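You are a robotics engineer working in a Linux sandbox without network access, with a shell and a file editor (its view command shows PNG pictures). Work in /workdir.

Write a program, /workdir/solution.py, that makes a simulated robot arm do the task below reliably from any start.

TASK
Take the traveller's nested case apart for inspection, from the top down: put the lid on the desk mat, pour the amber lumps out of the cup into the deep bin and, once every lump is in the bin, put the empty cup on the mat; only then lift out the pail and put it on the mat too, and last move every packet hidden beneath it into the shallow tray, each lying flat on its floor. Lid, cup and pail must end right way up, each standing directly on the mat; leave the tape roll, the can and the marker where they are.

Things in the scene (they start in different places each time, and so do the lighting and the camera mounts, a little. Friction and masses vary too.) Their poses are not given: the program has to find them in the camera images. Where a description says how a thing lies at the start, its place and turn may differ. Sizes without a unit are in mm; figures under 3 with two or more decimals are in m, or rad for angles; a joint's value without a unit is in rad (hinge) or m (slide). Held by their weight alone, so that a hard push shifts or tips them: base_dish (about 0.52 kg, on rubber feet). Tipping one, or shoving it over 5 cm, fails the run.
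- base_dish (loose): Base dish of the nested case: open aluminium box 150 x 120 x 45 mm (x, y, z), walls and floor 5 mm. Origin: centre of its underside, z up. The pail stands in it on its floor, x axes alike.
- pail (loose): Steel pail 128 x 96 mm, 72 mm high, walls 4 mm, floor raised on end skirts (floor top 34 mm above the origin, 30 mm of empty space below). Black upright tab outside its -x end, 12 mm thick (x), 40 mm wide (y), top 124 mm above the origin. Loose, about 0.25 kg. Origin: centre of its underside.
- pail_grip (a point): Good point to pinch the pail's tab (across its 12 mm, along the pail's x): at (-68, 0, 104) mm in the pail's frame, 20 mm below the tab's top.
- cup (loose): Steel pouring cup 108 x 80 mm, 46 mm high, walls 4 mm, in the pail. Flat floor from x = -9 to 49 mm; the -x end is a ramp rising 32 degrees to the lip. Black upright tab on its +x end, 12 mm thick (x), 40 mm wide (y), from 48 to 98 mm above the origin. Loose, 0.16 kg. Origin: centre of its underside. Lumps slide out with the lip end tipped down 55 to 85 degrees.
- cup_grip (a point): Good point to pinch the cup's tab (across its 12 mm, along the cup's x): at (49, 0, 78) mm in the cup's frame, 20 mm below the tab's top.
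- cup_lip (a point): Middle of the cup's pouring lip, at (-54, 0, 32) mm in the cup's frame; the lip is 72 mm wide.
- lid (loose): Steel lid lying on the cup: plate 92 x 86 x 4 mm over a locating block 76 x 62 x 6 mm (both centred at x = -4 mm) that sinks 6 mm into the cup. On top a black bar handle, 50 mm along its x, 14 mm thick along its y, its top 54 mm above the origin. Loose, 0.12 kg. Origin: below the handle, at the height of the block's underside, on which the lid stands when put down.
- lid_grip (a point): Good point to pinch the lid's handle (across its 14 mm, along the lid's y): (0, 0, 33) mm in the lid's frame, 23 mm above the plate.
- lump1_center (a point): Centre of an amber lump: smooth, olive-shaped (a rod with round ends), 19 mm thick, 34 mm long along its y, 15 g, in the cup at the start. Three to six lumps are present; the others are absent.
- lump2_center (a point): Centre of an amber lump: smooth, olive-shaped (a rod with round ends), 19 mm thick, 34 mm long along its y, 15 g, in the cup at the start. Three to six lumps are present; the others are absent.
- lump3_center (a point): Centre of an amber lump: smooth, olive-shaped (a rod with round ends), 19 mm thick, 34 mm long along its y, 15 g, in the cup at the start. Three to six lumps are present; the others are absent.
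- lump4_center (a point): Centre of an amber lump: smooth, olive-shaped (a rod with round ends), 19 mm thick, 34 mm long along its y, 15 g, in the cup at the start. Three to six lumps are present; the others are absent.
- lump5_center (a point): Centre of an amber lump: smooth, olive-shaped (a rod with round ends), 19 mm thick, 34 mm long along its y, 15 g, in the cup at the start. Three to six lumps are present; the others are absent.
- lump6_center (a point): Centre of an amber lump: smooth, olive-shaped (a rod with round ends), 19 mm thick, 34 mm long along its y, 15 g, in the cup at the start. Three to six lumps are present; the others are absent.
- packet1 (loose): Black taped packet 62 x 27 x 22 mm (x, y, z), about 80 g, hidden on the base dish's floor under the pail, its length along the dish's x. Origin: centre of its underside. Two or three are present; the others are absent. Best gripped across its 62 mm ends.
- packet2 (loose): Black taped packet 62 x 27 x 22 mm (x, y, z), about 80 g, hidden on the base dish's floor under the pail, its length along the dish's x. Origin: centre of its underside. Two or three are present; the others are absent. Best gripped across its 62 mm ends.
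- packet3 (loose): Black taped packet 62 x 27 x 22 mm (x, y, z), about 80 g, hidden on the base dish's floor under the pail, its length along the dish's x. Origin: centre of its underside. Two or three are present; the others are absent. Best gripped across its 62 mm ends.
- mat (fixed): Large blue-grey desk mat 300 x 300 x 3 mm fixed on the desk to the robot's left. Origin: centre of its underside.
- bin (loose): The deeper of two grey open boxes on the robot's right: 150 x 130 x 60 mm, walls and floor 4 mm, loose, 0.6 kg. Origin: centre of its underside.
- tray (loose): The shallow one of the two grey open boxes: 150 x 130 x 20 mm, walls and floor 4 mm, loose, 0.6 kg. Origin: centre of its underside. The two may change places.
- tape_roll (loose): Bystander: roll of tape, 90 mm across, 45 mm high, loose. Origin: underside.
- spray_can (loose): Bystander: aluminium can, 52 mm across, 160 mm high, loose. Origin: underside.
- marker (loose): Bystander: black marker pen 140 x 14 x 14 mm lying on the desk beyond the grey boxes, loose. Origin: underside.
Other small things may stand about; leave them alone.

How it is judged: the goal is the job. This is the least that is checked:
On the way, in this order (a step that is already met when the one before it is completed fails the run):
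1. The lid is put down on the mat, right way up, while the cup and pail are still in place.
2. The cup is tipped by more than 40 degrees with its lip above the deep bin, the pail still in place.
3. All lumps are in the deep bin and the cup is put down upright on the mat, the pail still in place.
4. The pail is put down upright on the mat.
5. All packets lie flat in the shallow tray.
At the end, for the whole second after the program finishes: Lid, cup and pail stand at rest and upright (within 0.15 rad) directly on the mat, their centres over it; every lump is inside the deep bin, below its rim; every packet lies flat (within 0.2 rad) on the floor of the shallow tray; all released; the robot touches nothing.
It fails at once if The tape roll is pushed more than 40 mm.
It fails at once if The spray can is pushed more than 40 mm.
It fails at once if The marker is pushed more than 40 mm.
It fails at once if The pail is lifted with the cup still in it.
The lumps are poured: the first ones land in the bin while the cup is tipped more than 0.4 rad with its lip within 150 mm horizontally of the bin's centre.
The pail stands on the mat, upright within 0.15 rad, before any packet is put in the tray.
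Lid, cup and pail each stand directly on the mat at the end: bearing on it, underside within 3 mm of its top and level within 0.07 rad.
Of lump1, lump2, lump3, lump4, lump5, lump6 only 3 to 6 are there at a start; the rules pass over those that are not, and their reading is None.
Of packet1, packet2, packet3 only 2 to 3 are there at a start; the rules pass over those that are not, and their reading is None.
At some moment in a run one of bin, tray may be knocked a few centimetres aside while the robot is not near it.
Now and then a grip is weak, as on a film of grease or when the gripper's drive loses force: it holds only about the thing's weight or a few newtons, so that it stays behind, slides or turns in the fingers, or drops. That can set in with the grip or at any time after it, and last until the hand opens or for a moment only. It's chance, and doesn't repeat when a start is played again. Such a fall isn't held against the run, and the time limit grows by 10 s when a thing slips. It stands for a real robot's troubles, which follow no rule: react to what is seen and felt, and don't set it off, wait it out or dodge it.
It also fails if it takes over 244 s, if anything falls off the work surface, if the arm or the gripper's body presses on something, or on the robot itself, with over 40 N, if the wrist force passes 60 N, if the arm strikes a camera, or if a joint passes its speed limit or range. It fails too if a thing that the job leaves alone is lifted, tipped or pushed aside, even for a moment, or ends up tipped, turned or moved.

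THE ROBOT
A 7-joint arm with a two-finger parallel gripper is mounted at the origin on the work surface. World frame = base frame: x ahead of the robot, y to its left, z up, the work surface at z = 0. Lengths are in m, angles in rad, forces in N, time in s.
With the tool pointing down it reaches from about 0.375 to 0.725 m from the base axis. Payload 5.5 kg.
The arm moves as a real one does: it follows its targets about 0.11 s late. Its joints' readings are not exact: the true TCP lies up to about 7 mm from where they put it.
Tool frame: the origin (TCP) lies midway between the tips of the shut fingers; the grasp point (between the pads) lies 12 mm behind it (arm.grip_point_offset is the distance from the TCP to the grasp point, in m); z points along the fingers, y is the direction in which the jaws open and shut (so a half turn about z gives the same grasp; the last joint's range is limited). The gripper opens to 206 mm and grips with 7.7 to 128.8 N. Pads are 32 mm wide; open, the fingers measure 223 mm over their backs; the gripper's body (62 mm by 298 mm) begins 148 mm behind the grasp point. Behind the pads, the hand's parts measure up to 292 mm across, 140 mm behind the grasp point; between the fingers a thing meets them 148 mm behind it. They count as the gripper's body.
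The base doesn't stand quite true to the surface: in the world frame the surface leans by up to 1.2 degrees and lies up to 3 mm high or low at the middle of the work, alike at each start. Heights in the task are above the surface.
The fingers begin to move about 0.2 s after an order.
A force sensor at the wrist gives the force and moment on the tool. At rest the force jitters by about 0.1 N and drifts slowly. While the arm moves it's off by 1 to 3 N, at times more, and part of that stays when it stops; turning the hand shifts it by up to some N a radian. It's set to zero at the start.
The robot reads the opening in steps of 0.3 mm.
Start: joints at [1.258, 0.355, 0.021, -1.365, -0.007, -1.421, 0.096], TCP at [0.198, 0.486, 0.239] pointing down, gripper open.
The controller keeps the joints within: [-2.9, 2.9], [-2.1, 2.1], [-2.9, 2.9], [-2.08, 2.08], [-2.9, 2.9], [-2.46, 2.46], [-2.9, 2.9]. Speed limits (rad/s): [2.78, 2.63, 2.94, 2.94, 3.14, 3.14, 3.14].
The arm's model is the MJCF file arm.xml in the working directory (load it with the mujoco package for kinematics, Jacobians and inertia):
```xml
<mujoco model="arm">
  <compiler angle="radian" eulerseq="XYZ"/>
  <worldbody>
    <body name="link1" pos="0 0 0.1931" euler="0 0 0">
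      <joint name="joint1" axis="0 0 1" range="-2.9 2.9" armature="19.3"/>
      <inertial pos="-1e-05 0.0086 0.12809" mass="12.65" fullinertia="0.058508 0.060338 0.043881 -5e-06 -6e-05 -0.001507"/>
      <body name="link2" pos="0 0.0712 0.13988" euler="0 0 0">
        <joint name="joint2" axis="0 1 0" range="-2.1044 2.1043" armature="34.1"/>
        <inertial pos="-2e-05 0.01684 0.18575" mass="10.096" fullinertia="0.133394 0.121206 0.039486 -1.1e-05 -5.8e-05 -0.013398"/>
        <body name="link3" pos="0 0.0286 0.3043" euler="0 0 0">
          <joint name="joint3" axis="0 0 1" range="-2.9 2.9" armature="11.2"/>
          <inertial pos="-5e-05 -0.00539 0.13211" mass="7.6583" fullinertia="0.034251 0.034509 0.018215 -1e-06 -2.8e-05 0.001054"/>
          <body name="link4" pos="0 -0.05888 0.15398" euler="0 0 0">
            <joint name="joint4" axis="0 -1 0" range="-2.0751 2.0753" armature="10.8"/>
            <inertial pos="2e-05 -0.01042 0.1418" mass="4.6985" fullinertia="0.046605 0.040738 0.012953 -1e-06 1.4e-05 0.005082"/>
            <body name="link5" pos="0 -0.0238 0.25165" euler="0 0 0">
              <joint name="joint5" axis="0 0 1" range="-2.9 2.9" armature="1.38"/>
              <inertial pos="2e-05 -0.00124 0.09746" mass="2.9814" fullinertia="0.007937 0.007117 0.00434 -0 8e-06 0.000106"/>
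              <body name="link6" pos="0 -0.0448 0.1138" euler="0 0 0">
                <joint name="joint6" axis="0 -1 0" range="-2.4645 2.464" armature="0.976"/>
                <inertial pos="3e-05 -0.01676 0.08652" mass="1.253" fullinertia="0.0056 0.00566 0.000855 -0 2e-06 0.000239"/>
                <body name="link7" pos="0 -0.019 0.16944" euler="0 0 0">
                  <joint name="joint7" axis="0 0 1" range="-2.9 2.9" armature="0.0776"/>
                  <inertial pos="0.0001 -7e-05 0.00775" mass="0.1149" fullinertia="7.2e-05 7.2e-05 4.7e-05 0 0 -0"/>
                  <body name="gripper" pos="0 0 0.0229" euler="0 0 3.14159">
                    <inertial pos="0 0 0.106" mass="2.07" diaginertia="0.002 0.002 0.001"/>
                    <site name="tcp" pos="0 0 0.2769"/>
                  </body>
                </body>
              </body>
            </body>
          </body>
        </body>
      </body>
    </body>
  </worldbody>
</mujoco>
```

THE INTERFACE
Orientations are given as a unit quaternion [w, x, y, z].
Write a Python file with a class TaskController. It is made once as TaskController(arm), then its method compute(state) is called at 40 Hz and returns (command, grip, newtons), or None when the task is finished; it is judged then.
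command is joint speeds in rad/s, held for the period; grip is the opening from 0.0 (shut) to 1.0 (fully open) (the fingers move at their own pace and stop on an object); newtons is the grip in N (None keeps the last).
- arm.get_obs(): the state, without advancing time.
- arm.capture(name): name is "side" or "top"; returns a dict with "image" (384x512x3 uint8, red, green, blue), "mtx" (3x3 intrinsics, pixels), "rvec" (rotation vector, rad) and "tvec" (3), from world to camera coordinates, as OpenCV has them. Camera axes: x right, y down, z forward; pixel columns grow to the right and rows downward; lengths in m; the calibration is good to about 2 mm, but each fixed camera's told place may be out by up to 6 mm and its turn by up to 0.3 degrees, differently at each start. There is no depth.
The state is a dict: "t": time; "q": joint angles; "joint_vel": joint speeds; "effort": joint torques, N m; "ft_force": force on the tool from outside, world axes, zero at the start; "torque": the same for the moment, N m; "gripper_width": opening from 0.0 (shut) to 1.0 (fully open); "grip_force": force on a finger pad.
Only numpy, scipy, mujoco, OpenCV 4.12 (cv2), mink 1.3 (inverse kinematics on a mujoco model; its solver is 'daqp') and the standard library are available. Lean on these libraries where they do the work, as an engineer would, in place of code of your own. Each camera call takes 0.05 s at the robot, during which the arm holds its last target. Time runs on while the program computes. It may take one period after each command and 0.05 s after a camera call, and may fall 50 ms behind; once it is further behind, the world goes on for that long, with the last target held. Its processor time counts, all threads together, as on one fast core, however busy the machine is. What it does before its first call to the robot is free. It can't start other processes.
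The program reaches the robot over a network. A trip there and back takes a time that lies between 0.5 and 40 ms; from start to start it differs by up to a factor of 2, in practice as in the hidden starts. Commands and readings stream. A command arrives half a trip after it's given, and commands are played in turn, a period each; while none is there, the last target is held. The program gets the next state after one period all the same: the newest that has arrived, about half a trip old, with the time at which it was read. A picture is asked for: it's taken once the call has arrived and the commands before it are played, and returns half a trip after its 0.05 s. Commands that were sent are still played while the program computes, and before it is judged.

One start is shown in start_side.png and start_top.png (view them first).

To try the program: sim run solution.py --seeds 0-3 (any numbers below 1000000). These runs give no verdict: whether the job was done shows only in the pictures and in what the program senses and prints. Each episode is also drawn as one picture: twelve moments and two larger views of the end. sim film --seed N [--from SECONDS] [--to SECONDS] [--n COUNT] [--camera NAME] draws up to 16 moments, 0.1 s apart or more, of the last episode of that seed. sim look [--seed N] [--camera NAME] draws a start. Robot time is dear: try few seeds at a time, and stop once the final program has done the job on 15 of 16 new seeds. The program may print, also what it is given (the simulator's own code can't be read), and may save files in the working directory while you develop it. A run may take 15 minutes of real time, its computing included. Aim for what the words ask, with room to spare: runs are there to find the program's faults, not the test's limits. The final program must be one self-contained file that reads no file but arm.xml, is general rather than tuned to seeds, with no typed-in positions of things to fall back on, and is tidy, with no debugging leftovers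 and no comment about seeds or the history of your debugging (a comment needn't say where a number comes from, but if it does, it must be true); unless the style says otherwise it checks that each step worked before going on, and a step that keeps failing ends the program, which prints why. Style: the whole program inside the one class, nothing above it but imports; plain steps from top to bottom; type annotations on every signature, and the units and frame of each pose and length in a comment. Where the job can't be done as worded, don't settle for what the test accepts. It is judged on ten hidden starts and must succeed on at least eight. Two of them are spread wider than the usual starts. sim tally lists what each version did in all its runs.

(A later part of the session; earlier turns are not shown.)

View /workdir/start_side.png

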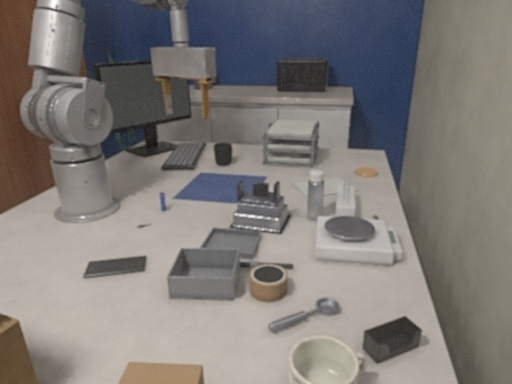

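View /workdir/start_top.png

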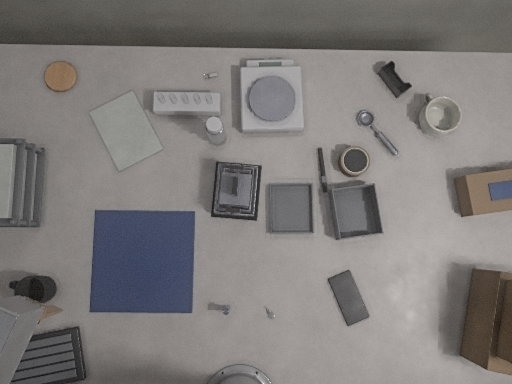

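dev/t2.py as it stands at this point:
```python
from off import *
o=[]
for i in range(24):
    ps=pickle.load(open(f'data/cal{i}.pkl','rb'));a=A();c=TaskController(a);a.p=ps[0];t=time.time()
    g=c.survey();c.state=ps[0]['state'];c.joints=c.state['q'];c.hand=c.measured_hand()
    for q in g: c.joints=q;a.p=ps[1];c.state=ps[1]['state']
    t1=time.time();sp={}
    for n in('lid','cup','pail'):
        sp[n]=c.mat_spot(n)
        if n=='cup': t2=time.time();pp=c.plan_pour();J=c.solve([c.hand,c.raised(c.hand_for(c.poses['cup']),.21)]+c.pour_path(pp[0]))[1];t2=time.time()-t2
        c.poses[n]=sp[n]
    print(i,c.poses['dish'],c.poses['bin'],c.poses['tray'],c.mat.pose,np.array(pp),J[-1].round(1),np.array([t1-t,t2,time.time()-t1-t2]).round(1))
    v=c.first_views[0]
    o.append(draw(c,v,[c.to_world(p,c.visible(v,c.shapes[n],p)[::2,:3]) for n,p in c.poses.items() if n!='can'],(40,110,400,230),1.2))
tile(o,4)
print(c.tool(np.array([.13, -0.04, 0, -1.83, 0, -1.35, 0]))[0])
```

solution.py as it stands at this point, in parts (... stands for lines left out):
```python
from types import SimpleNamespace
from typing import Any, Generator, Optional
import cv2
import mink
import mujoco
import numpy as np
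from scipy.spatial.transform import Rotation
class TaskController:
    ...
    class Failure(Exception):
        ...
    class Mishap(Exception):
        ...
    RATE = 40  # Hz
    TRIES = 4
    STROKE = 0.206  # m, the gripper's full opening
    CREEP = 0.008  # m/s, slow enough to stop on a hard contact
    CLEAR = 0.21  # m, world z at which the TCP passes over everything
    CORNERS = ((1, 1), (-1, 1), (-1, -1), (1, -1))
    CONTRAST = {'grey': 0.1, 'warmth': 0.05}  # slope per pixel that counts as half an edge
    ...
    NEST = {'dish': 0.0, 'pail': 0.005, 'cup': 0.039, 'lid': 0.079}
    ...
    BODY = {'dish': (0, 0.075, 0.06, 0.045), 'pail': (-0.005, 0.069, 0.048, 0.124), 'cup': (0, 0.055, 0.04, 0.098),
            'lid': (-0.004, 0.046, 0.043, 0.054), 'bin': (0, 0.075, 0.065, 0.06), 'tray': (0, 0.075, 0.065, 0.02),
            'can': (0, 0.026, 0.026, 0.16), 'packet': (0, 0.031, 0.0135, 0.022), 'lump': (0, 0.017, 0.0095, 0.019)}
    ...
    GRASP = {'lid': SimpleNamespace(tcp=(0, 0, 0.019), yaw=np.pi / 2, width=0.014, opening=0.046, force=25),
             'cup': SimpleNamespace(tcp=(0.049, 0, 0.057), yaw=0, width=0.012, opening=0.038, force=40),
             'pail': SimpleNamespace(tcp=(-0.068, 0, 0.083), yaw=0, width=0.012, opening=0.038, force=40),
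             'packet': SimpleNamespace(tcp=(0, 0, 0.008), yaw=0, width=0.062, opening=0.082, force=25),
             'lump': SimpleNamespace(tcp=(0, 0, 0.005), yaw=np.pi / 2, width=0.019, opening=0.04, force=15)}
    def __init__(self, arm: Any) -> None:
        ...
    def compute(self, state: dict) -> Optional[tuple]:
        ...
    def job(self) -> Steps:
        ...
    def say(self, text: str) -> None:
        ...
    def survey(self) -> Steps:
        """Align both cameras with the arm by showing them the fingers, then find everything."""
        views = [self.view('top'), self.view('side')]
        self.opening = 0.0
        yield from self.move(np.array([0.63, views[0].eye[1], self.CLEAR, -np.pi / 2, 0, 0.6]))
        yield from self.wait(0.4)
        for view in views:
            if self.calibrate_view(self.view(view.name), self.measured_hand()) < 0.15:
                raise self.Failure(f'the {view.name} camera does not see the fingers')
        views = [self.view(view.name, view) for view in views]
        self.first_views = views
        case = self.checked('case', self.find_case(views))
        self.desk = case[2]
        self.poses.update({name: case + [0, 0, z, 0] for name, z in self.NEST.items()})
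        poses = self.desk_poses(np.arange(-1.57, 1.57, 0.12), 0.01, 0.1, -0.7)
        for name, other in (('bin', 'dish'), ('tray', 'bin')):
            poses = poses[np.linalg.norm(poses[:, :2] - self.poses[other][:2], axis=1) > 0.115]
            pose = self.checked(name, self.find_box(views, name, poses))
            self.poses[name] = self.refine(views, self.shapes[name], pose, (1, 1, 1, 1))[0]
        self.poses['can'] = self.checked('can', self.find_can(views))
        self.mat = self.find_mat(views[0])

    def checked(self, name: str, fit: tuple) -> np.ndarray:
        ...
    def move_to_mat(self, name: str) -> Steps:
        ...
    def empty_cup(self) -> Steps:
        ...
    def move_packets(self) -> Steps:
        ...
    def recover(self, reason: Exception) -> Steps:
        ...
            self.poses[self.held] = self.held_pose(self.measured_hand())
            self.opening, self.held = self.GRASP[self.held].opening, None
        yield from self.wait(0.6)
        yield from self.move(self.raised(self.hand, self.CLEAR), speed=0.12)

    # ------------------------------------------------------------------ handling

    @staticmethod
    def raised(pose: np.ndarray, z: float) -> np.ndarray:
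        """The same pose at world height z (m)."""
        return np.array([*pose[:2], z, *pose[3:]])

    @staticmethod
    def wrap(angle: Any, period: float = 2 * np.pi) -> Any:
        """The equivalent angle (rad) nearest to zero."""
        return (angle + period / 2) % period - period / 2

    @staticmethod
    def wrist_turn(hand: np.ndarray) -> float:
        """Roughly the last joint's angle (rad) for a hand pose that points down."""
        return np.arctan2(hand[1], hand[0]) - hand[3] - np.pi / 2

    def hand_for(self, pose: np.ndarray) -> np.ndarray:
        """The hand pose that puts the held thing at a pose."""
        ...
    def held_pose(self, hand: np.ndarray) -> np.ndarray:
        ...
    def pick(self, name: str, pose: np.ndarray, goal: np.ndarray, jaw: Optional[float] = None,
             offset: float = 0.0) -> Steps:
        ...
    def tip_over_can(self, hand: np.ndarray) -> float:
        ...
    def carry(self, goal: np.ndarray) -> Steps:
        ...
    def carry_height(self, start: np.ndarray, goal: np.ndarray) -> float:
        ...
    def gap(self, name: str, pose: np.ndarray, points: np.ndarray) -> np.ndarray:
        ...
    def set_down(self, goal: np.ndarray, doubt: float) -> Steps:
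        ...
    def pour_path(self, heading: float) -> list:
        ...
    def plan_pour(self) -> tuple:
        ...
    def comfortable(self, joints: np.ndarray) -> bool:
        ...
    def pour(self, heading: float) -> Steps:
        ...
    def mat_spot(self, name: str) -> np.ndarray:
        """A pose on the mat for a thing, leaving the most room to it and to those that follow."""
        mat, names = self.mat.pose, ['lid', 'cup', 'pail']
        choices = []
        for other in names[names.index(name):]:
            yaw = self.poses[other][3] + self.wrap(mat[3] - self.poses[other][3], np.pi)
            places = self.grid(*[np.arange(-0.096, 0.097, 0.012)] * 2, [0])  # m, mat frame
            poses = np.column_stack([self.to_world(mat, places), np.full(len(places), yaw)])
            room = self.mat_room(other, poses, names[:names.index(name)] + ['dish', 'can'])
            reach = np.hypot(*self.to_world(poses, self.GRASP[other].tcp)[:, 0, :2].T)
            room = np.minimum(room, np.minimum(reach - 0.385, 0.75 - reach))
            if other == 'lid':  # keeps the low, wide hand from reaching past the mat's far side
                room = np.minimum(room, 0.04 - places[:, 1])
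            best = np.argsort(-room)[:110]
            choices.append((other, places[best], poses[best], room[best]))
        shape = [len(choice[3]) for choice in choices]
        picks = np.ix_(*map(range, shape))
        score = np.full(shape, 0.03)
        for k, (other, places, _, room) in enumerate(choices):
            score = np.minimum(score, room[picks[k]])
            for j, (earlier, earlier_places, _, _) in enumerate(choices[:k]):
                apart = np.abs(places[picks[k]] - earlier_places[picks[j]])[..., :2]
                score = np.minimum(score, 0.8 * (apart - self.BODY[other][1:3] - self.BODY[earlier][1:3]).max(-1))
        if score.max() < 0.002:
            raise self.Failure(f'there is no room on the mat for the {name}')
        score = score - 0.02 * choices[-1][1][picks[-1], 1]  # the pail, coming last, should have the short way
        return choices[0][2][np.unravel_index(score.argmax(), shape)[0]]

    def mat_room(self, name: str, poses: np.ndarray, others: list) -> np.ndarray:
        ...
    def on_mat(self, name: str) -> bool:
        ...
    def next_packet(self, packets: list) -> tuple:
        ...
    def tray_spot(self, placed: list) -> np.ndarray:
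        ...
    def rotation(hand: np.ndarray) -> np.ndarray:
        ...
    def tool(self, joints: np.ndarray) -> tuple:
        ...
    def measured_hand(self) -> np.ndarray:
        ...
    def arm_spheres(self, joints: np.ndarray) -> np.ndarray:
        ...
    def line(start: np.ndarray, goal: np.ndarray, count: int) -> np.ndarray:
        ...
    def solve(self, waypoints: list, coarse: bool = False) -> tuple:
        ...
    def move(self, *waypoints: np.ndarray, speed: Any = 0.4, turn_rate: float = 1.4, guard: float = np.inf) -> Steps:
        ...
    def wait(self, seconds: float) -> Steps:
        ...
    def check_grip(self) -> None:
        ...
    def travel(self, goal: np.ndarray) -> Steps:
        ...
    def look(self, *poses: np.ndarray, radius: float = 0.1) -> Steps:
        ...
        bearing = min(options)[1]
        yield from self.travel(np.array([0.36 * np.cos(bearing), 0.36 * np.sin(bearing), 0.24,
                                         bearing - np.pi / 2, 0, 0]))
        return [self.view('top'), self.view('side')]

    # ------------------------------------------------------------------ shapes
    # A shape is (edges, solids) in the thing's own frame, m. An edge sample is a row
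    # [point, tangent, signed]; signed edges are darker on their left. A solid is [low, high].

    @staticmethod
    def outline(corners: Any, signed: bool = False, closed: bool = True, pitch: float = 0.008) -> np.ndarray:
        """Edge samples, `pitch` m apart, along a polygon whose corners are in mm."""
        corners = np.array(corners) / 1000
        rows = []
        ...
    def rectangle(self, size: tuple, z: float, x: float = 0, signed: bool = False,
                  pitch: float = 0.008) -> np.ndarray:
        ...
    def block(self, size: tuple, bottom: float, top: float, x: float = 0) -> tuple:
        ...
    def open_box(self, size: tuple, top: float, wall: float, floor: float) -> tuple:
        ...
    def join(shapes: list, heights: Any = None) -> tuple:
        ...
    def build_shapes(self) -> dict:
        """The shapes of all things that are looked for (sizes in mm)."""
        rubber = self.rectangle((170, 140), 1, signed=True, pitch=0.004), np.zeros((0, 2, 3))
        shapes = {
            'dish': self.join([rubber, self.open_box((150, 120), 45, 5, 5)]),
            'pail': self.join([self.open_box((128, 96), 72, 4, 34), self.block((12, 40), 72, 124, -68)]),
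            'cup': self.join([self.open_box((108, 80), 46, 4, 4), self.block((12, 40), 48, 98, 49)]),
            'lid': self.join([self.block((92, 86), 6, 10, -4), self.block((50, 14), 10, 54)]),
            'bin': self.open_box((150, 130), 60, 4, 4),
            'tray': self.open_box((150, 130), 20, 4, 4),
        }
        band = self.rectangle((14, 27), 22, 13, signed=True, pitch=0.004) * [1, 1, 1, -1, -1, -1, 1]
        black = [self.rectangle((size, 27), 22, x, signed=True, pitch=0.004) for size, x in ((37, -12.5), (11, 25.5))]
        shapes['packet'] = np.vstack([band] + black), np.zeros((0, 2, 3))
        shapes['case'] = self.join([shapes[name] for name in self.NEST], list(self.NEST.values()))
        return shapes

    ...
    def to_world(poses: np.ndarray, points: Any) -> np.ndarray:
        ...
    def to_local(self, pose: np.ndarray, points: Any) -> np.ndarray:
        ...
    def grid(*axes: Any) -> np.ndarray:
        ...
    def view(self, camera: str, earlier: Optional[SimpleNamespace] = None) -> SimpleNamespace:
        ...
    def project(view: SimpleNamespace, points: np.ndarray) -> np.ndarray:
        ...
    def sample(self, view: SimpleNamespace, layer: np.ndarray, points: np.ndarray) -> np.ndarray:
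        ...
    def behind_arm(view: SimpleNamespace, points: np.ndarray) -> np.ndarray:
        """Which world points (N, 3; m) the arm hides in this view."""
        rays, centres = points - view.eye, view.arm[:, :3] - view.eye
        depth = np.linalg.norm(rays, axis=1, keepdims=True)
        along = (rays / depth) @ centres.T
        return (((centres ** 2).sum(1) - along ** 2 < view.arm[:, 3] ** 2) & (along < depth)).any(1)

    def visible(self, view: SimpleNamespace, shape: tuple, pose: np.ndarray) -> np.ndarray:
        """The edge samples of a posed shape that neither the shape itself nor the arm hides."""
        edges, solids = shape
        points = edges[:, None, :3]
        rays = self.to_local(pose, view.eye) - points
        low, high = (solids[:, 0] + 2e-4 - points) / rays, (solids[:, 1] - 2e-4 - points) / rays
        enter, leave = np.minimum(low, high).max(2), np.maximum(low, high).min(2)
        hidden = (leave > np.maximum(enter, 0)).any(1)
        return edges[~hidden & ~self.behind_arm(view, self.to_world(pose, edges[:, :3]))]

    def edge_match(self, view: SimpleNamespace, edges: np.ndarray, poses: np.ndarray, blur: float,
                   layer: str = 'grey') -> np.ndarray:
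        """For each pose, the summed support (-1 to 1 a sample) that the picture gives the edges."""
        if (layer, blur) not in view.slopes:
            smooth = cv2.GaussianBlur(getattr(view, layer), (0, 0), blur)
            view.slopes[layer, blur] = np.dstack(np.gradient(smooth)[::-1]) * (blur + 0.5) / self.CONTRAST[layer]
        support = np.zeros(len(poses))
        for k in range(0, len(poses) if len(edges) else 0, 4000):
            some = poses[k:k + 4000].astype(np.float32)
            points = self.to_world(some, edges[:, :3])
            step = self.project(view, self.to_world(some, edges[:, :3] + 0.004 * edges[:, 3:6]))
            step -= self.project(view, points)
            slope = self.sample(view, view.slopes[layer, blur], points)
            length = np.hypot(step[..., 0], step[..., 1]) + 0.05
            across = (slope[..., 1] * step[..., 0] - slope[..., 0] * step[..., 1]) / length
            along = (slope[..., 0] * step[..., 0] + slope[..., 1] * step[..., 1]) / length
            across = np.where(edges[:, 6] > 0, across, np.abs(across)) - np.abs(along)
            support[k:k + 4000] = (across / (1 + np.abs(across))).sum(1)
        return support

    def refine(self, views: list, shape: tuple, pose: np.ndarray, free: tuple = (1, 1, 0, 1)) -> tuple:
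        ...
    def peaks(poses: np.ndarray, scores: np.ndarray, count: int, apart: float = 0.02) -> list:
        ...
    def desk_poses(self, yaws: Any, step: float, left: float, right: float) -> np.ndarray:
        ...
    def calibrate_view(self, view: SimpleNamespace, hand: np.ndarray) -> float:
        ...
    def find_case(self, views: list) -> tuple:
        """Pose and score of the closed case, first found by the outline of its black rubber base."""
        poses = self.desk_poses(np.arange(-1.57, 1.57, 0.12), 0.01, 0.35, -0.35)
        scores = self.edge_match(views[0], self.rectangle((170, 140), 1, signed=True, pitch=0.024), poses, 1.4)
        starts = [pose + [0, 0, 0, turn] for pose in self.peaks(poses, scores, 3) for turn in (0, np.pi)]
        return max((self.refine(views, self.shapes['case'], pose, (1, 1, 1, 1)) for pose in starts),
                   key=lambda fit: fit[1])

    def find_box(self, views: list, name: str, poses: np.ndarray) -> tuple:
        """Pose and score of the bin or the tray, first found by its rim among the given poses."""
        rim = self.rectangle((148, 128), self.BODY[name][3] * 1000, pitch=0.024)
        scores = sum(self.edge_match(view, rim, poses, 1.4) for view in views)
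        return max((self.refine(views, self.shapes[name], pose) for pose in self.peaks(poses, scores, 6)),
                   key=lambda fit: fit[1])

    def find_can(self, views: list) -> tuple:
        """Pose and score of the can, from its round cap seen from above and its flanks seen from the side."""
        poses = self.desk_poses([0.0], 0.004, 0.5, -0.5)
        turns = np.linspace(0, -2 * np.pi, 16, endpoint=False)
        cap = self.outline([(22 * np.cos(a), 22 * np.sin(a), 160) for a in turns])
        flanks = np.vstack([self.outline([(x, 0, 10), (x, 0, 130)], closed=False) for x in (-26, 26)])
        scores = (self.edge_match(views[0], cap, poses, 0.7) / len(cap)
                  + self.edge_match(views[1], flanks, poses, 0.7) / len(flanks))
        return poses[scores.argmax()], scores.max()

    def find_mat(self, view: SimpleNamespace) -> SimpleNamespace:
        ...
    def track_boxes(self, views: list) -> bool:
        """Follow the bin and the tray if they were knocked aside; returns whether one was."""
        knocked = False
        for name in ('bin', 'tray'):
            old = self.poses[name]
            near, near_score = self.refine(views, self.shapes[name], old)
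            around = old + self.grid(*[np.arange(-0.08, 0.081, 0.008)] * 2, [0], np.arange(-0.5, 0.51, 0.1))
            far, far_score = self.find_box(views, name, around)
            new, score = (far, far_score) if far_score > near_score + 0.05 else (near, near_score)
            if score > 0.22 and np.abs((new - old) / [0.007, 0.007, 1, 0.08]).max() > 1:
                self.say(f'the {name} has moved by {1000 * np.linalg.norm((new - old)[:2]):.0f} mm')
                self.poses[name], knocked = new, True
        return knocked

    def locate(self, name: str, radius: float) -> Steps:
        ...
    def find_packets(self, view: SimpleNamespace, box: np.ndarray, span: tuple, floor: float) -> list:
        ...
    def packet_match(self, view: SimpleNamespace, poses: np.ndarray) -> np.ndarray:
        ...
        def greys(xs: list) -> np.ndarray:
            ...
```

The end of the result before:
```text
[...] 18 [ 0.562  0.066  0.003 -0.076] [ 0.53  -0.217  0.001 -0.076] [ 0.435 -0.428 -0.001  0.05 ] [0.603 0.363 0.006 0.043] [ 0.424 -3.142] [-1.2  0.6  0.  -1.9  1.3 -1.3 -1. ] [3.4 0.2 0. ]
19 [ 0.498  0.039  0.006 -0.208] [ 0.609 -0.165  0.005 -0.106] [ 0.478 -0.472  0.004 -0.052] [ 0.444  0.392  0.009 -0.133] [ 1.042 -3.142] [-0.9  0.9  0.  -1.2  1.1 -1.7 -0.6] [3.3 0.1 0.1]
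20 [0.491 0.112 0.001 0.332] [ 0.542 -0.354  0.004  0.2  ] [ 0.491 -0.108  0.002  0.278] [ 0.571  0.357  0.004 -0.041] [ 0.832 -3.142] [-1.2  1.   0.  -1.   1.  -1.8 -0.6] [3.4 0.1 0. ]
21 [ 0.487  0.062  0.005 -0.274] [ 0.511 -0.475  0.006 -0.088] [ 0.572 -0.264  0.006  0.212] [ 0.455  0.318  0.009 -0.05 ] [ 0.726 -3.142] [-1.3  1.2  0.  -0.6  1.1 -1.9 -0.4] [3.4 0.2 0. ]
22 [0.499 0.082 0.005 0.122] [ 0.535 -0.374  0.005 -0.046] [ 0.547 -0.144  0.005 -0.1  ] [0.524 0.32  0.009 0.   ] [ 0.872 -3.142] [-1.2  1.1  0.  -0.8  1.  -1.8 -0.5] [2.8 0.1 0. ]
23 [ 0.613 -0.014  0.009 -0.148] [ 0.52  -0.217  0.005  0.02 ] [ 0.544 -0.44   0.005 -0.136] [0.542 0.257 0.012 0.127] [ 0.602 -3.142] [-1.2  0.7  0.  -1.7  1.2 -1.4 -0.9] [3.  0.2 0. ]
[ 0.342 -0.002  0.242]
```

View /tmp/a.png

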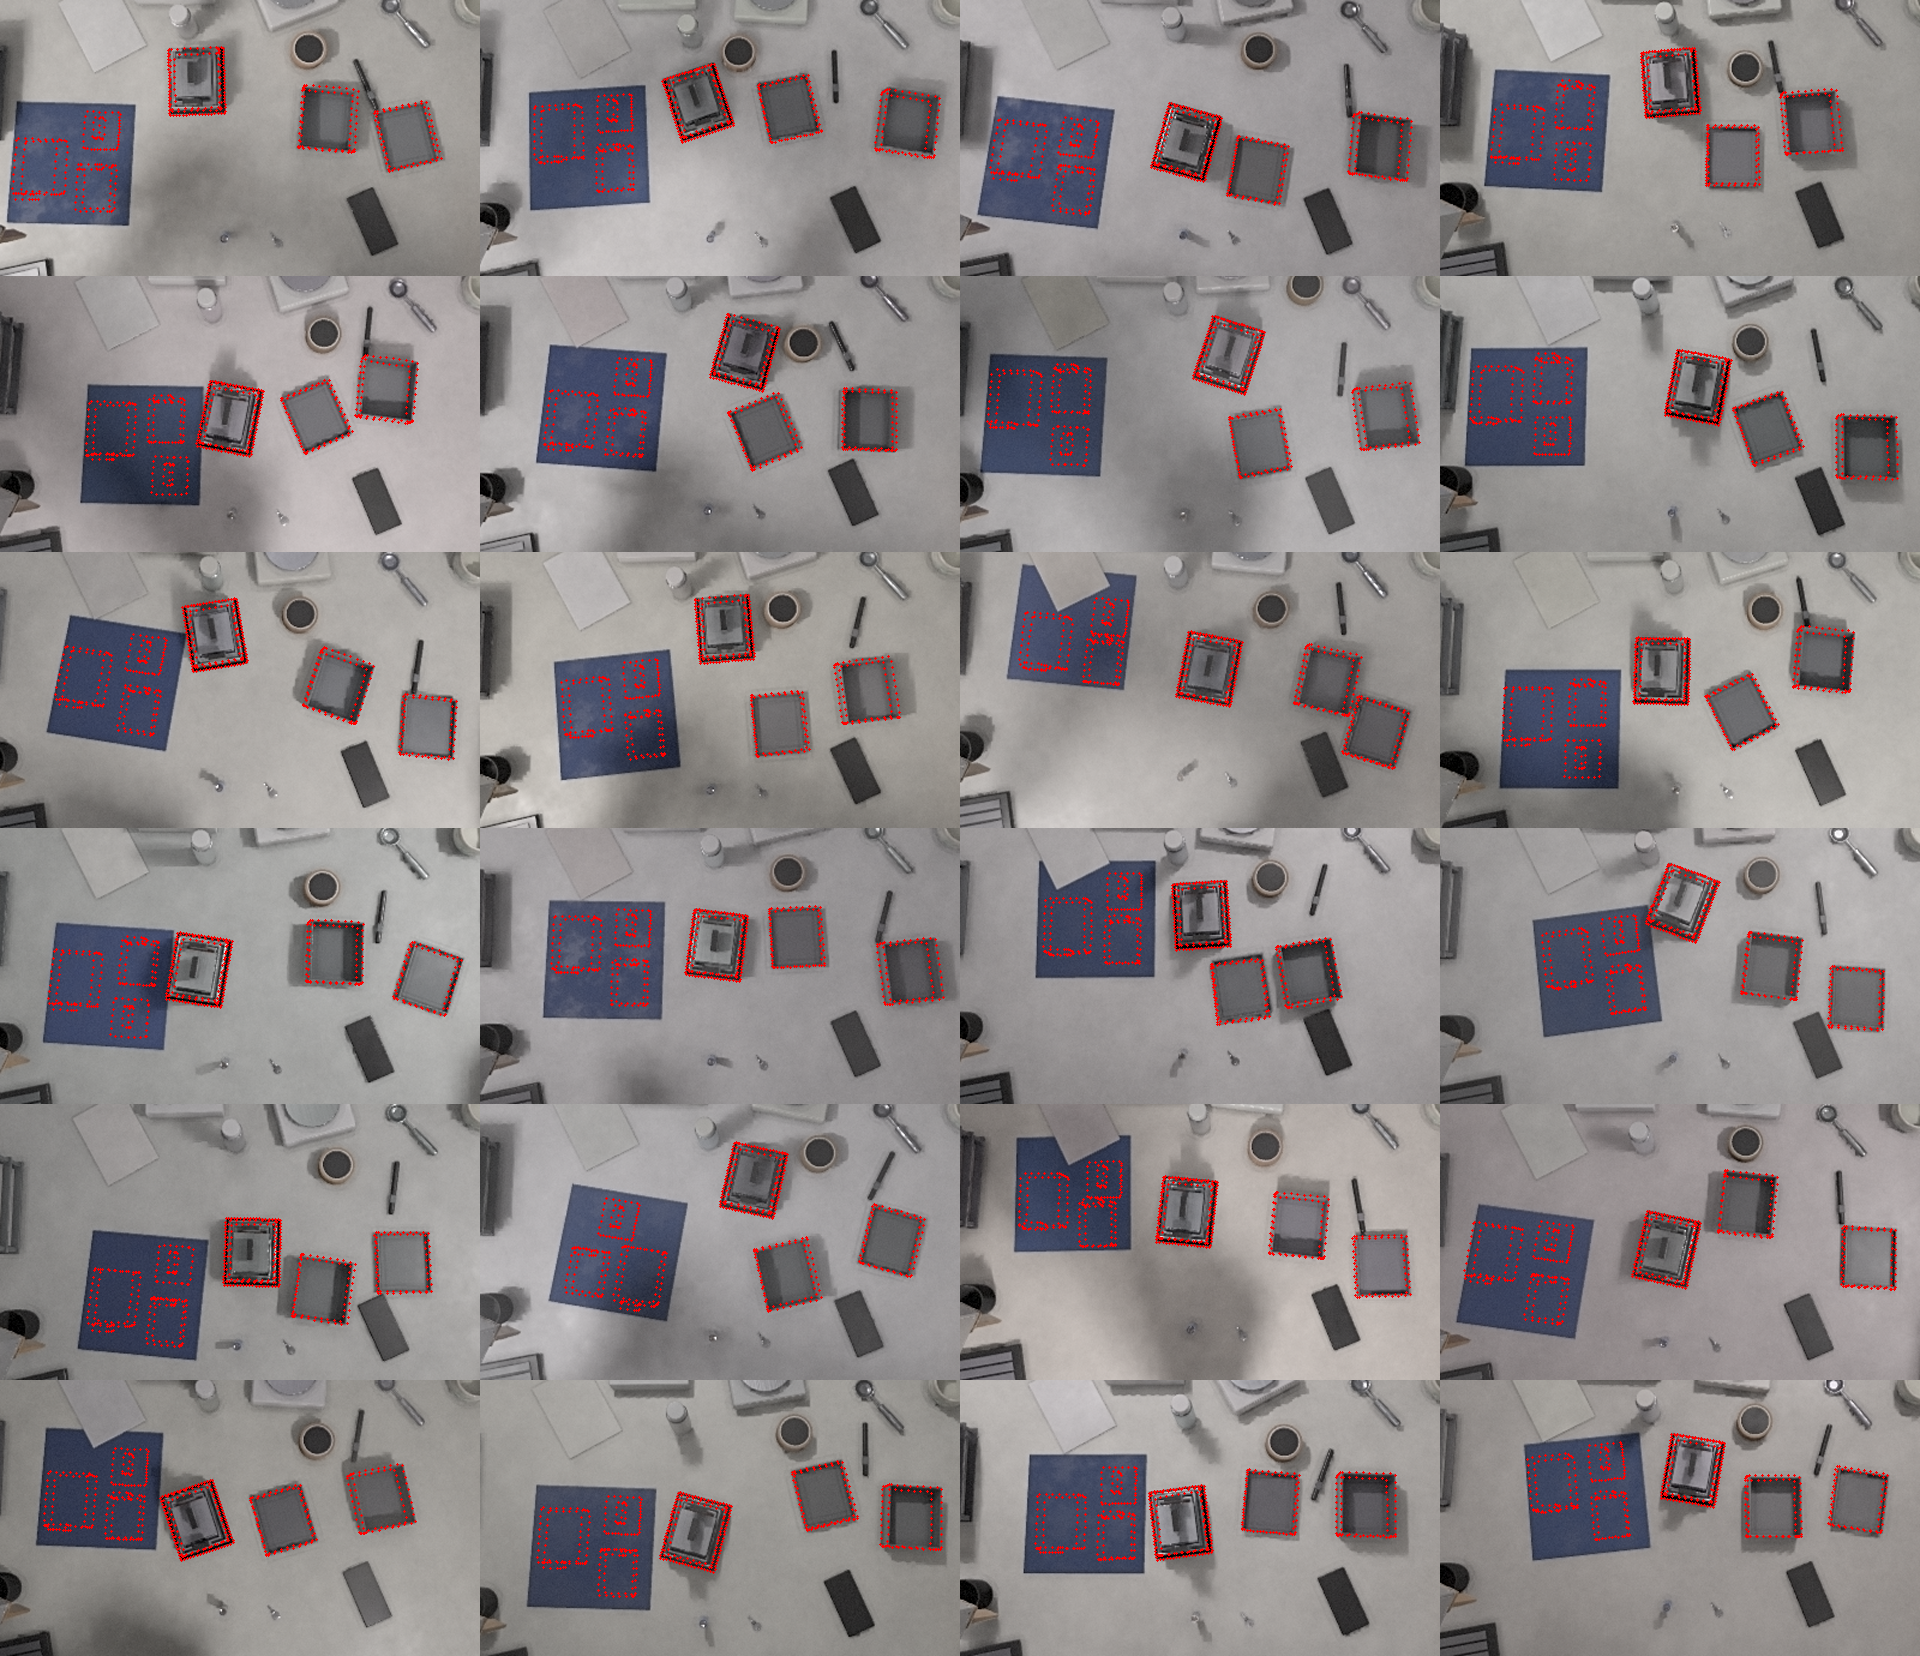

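```bash
cd /workdir; python - <<'E'
s=open('solution.py').read()
def rep(a,b):
    global s
    assert s.count(a)==1,(s.count(a),a);s=s.replace(a,b)
a=s.index("    def visible(");b=s.index("    def edge_match(")
s=s[:a]+'''    @staticmethod
    def crossings(points: np.ndarray, eye: np.ndarray, solids: np.ndarray) -> np.ndarray:
        """How far towards the eye (0 to 1) the line from each point last leaves a solid; -inf if it meets none."""
        rays = (eye - points)[:, None]
        low, high = (solids[:, 0] + 2e-4 - points[:, None]) / rays, (solids[:, 1] - 2e-4 - points[:, None]) / rays
        enter, leave = np.minimum(low, high).max(2), np.maximum(low, high).min(2)
        return np.where(leave > enter, leave, -np.inf).max(1, initial=-np.inf)

    def visible(self, view: SimpleNamespace, shape: tuple, pose: np.ndarray) -> np.ndarray:
        """The edge samples of a posed shape that nothing hides, signed where they bound a dark silhouette."""
        edges, solids = shape
        eye = self.to_local(pose, view.eye)[0]
        hidden = self.behind_arm(view, self.to_world(pose, edges[:, :3]))
        edges = edges[~hidden & (self.crossings(edges[:, :3], eye, solids) <= 0)]
        aside = np.cross(eye - edges[:, :3], edges[:, 3:6])
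        aside *= 0.001 / np.linalg.norm(aside, axis=1, keepdims=True)
        left, right = (np.isfinite(self.crossings(edges[:, :3] + k * aside, eye, solids)) for k in (1, -1))
        dark = edges[:, 6] < 0
        edges[dark & right & ~left, 3:6] *= -1
        edges[dark, 6] = (left != right)[dark]
        return edges

'''+s[b:]
rep('''    @staticmethod
    def join(''','''    @staticmethod
    def darkened(shape: tuple) -> tuple:
        """The same shape, marked as darker than its background."""
        return shape[0] - [0, 0, 0, 0, 0, 0, 1], shape[1]

    @staticmethod
    def join(''')
rep("self.open_box((150, 130), 60, 4, 4)","self.darkened(self.open_box((150, 130), 60, 4, 4))")
rep("self.open_box((150, 130), 20, 4, 4)","self.darkened(self.open_box((150, 130), 20, 4, 4))")
rep("[point, tangent, signed]; signed edges are darker on their left. A solid is [low, high].","[point, tangent, sign]: sign 1 is darker on its left, 0 on either side, and -1 on the\n    # thing's side where it is part of the silhouette. A solid is a box [low corner, high corner].")
a=s.index("        poses = self.desk_poses(np.arange(-1.57, 1.57, 0.12), 0.01, 0.1");b=s.index("        self.poses['can'] =")
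s=s[:a]+"""        for name, fit in zip(('bin', 'tray'), self.find_boxes(views)):
            self.poses[name] = self.checked(name, fit)
"""+s[b:]
a=s.index("    def find_box(");b=s.index("    def find_can(")
s=s[:a]+'''    def box_fits(self, views: list, name: str, poses: np.ndarray, count: int, free: tuple = (1, 1, 0, 1)) -> list:
        """Fits (pose, score) of the bin or the tray, started from the poses at which its rim shows best."""
        rim = self.rectangle((150, 130), self.BODY[name][3] * 1000, signed=True, pitch=0.024)
        scores = sum(self.edge_match(view, rim * [1, 1, 1, 1, 1, 1, view.name == 'top'], poses, 1.4) for view in views)
        return [self.refine(views, self.shapes[name], pose, free) for pose in self.peaks(poses, scores, count)]

    def find_boxes(self, views: list) -> tuple:
        """The best pair of fits of the bin and the tray that overlap neither each other nor the case."""
        poses = self.desk_poses(np.arange(-1.57, 1.57, 0.12), 0.01, 0.1, -0.7)
        poses = poses[self.gap('dish', self.poses['dish'], poses[:, :3]) > 0.055]
        bins, trays = (self.box_fits(views, name, poses, 10, (1, 1, 1, 1)) for name in ('bin', 'tray'))
        pairs = [(a, b) for a in bins for b in trays if np.linalg.norm((a[0] - b[0])[:2]) > 0.11]
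        if not pairs:
            raise self.Failure('cannot find both grey boxes')
        return max(pairs, key=lambda pair: sum(score - 8 * abs(pose[2] - self.desk) for pose, score in pair))

'''+s[b:]
rep("far, far_score = self.find_box(views, name, around)","far, far_score = max(self.box_fits(views, name, around, 4), key=lambda fit: fit[1])")
rep("""            yaw = self.poses[other][3] + self.wrap(mat[3] - self.poses[other][3], np.pi)
""","""            # The jaws lie along the mat's x axis, so that the wide hand stays clear of things beside the mat.
            yaw = self.poses[other][3] + self.wrap(mat[3] + self.GRASP[other].yaw - self.poses[other][3], np.pi)
""")
rep("""            if other == 'lid':  # keeps the low, wide hand from reaching past the mat's far side
                room = np.minimum(room, 0.04 - places[:, 1])
""","")
rep("score = score - 0.02 * choices","score = score - 0.05 * choices")
open('solution.py','w').write(s)
E
cd dev; sed -i 's/    t1=time.time();sp={}/    t1=time.time();sp={};V=c.first_views;print([round(c.refine(V,c.shapes[n],c.poses[m])[1],2) for n in("bin","tray") for m in ("bin","tray")],end=" ")/; s/,J\[-1\].round(1)//' t2.py;  OMP_NUM_THREADS=1 python t2.py
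```

View /tmp/a.png

```text
[np.float64(0.46), np.float64(0.25), np.float64(0.36), np.float64(0.49)] 0 [0.654 0.118 0.005 0.032] [ 0.553 -0.209  0.006 -0.088] [ 0.512 -0.409  0.007  0.206] [ 0.452  0.425  0.008 -0.028] [ 0.532 -3.142] [4.4 0.2 0.1]
[np.float64(0.4), np.float64(0.37), np.float64(0.26), np.float64(0.52)] 1 [0.612 0.073 0.007 0.302] [ 0.545 -0.452  0.006 -0.172] [ 0.592 -0.16   0.006  0.188] [0.505 0.352 0.01  0.046] [ 0.802 -3.142] [4.2 0.2 0.1]
[np.float64(0.4), np.float64(0.3), np.float64(0.29), np.float64(0.52)] 2 [ 0.497  0.042  0.005 -0.25 ] [ 0.49  -0.445  0.007 -0.118] [ 0.428 -0.141  0.003 -0.166] [ 0.443  0.392  0.008 -0.097] [ 0.75  -3.142] [4.  0.2 0.1]
[np.float64(0.31), np.float64(0.22), np.float64(0.25), np.float64(0.34)] 3 [0.628 0.065 0.009 0.11 ] [ 0.531 -0.276  0.003  0.092] [ 0.439 -0.098  0.007 -0.016] [ 0.498  0.375  0.012 -0.023] [ 0.36  -3.142] [4.1 0.2 0.1]
[np.float64(0.37), np.float64(0.31), np.float64(0.27), np.float64(0.43)] 4 [ 0.506  0.055  0.005 -0.178] [ 0.58  -0.336  0.001 -0.1  ] [ 0.514 -0.165  0.004  0.41 ] [0.436 0.272 0.009 0.   ] [-1.928  0.   ] [4.3 0.1 0.1]
[np.float64(0.46), np.float64(0.41), np.float64(0.35), np.float64(0.53)] 5 [ 0.66  -0.051  0.007 -0.28 ] [ 0.481 -0.35   0.003 -0.064] [ 0.459 -0.097  0.004  0.374] [ 0.525  0.311  0.01  -0.087] [ 0.22  -3.142] [4.3 0.2 0.1]
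[np.float64(0.41), np.float64(0.31), np.float64(0.28), np.float64(0.45)] 6 [ 0.667 -0.064  0.009 -0.298] [ 0.513 -0.451  0.007  0.116] [ 0.446 -0.143  0.004  0.188] [ 0.51   0.4    0.012 -0.02 ] [ 0.702 -3.142] [4.  0.1 0.1]
[np.float64(0.41), np.float64(0.36), np.float64(0.3), np.float64(0.49)] 7 [ 0.577 -0.011  0.006 -0.154] [ 0.439 -0.425  0.002  0.008] [ 0.478 -0.188  0.005  0.368] [0.517 0.42  0.009 0.032] [ 0.096 -3.142] [4.2 0.1 0.1]
[np.float64(0.39), np.float64(0.22), np.float64(0.27), np.float64(0.48)] 8 [0.645 0.07  0.006 0.194] [ 0.521 -0.243  0.005 -0.328] [ 0.424 -0.475  0.005 -0.082] [ 0.517  0.31   0.009 -0.132] [ 0.444 -3.142] [4.3 0.1 0.1]
[np.float64(0.39), np.float64(0.27), np.float64(0.31), np.float64(0.44)] 9 [0.671 0.004 0.008 0.062] [ 0.499 -0.345  0.     0.092] [ 0.426 -0.128  0.006  0.074] [0.459 0.282 0.011 0.083] [ 0.312 -3.142] [3.9 0.1 0.1]
[np.float64(0.37), np.float64(0.25), np.float64(0.24), np.float64(0.48)] 
Traceback (most recent call last):
  File "/workdir/dev/t2.py", line 9, in <module>
    sp[n]=c.mat_spot(n)
          ~~~~~~~~~~^^^
  File "/workdir/solution.py", line 373, in mat_spot
    raise self.Failure(f'there is no room on the mat for the {name}')
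solution.TaskController.Failure: there is no room on the mat for the cup
```

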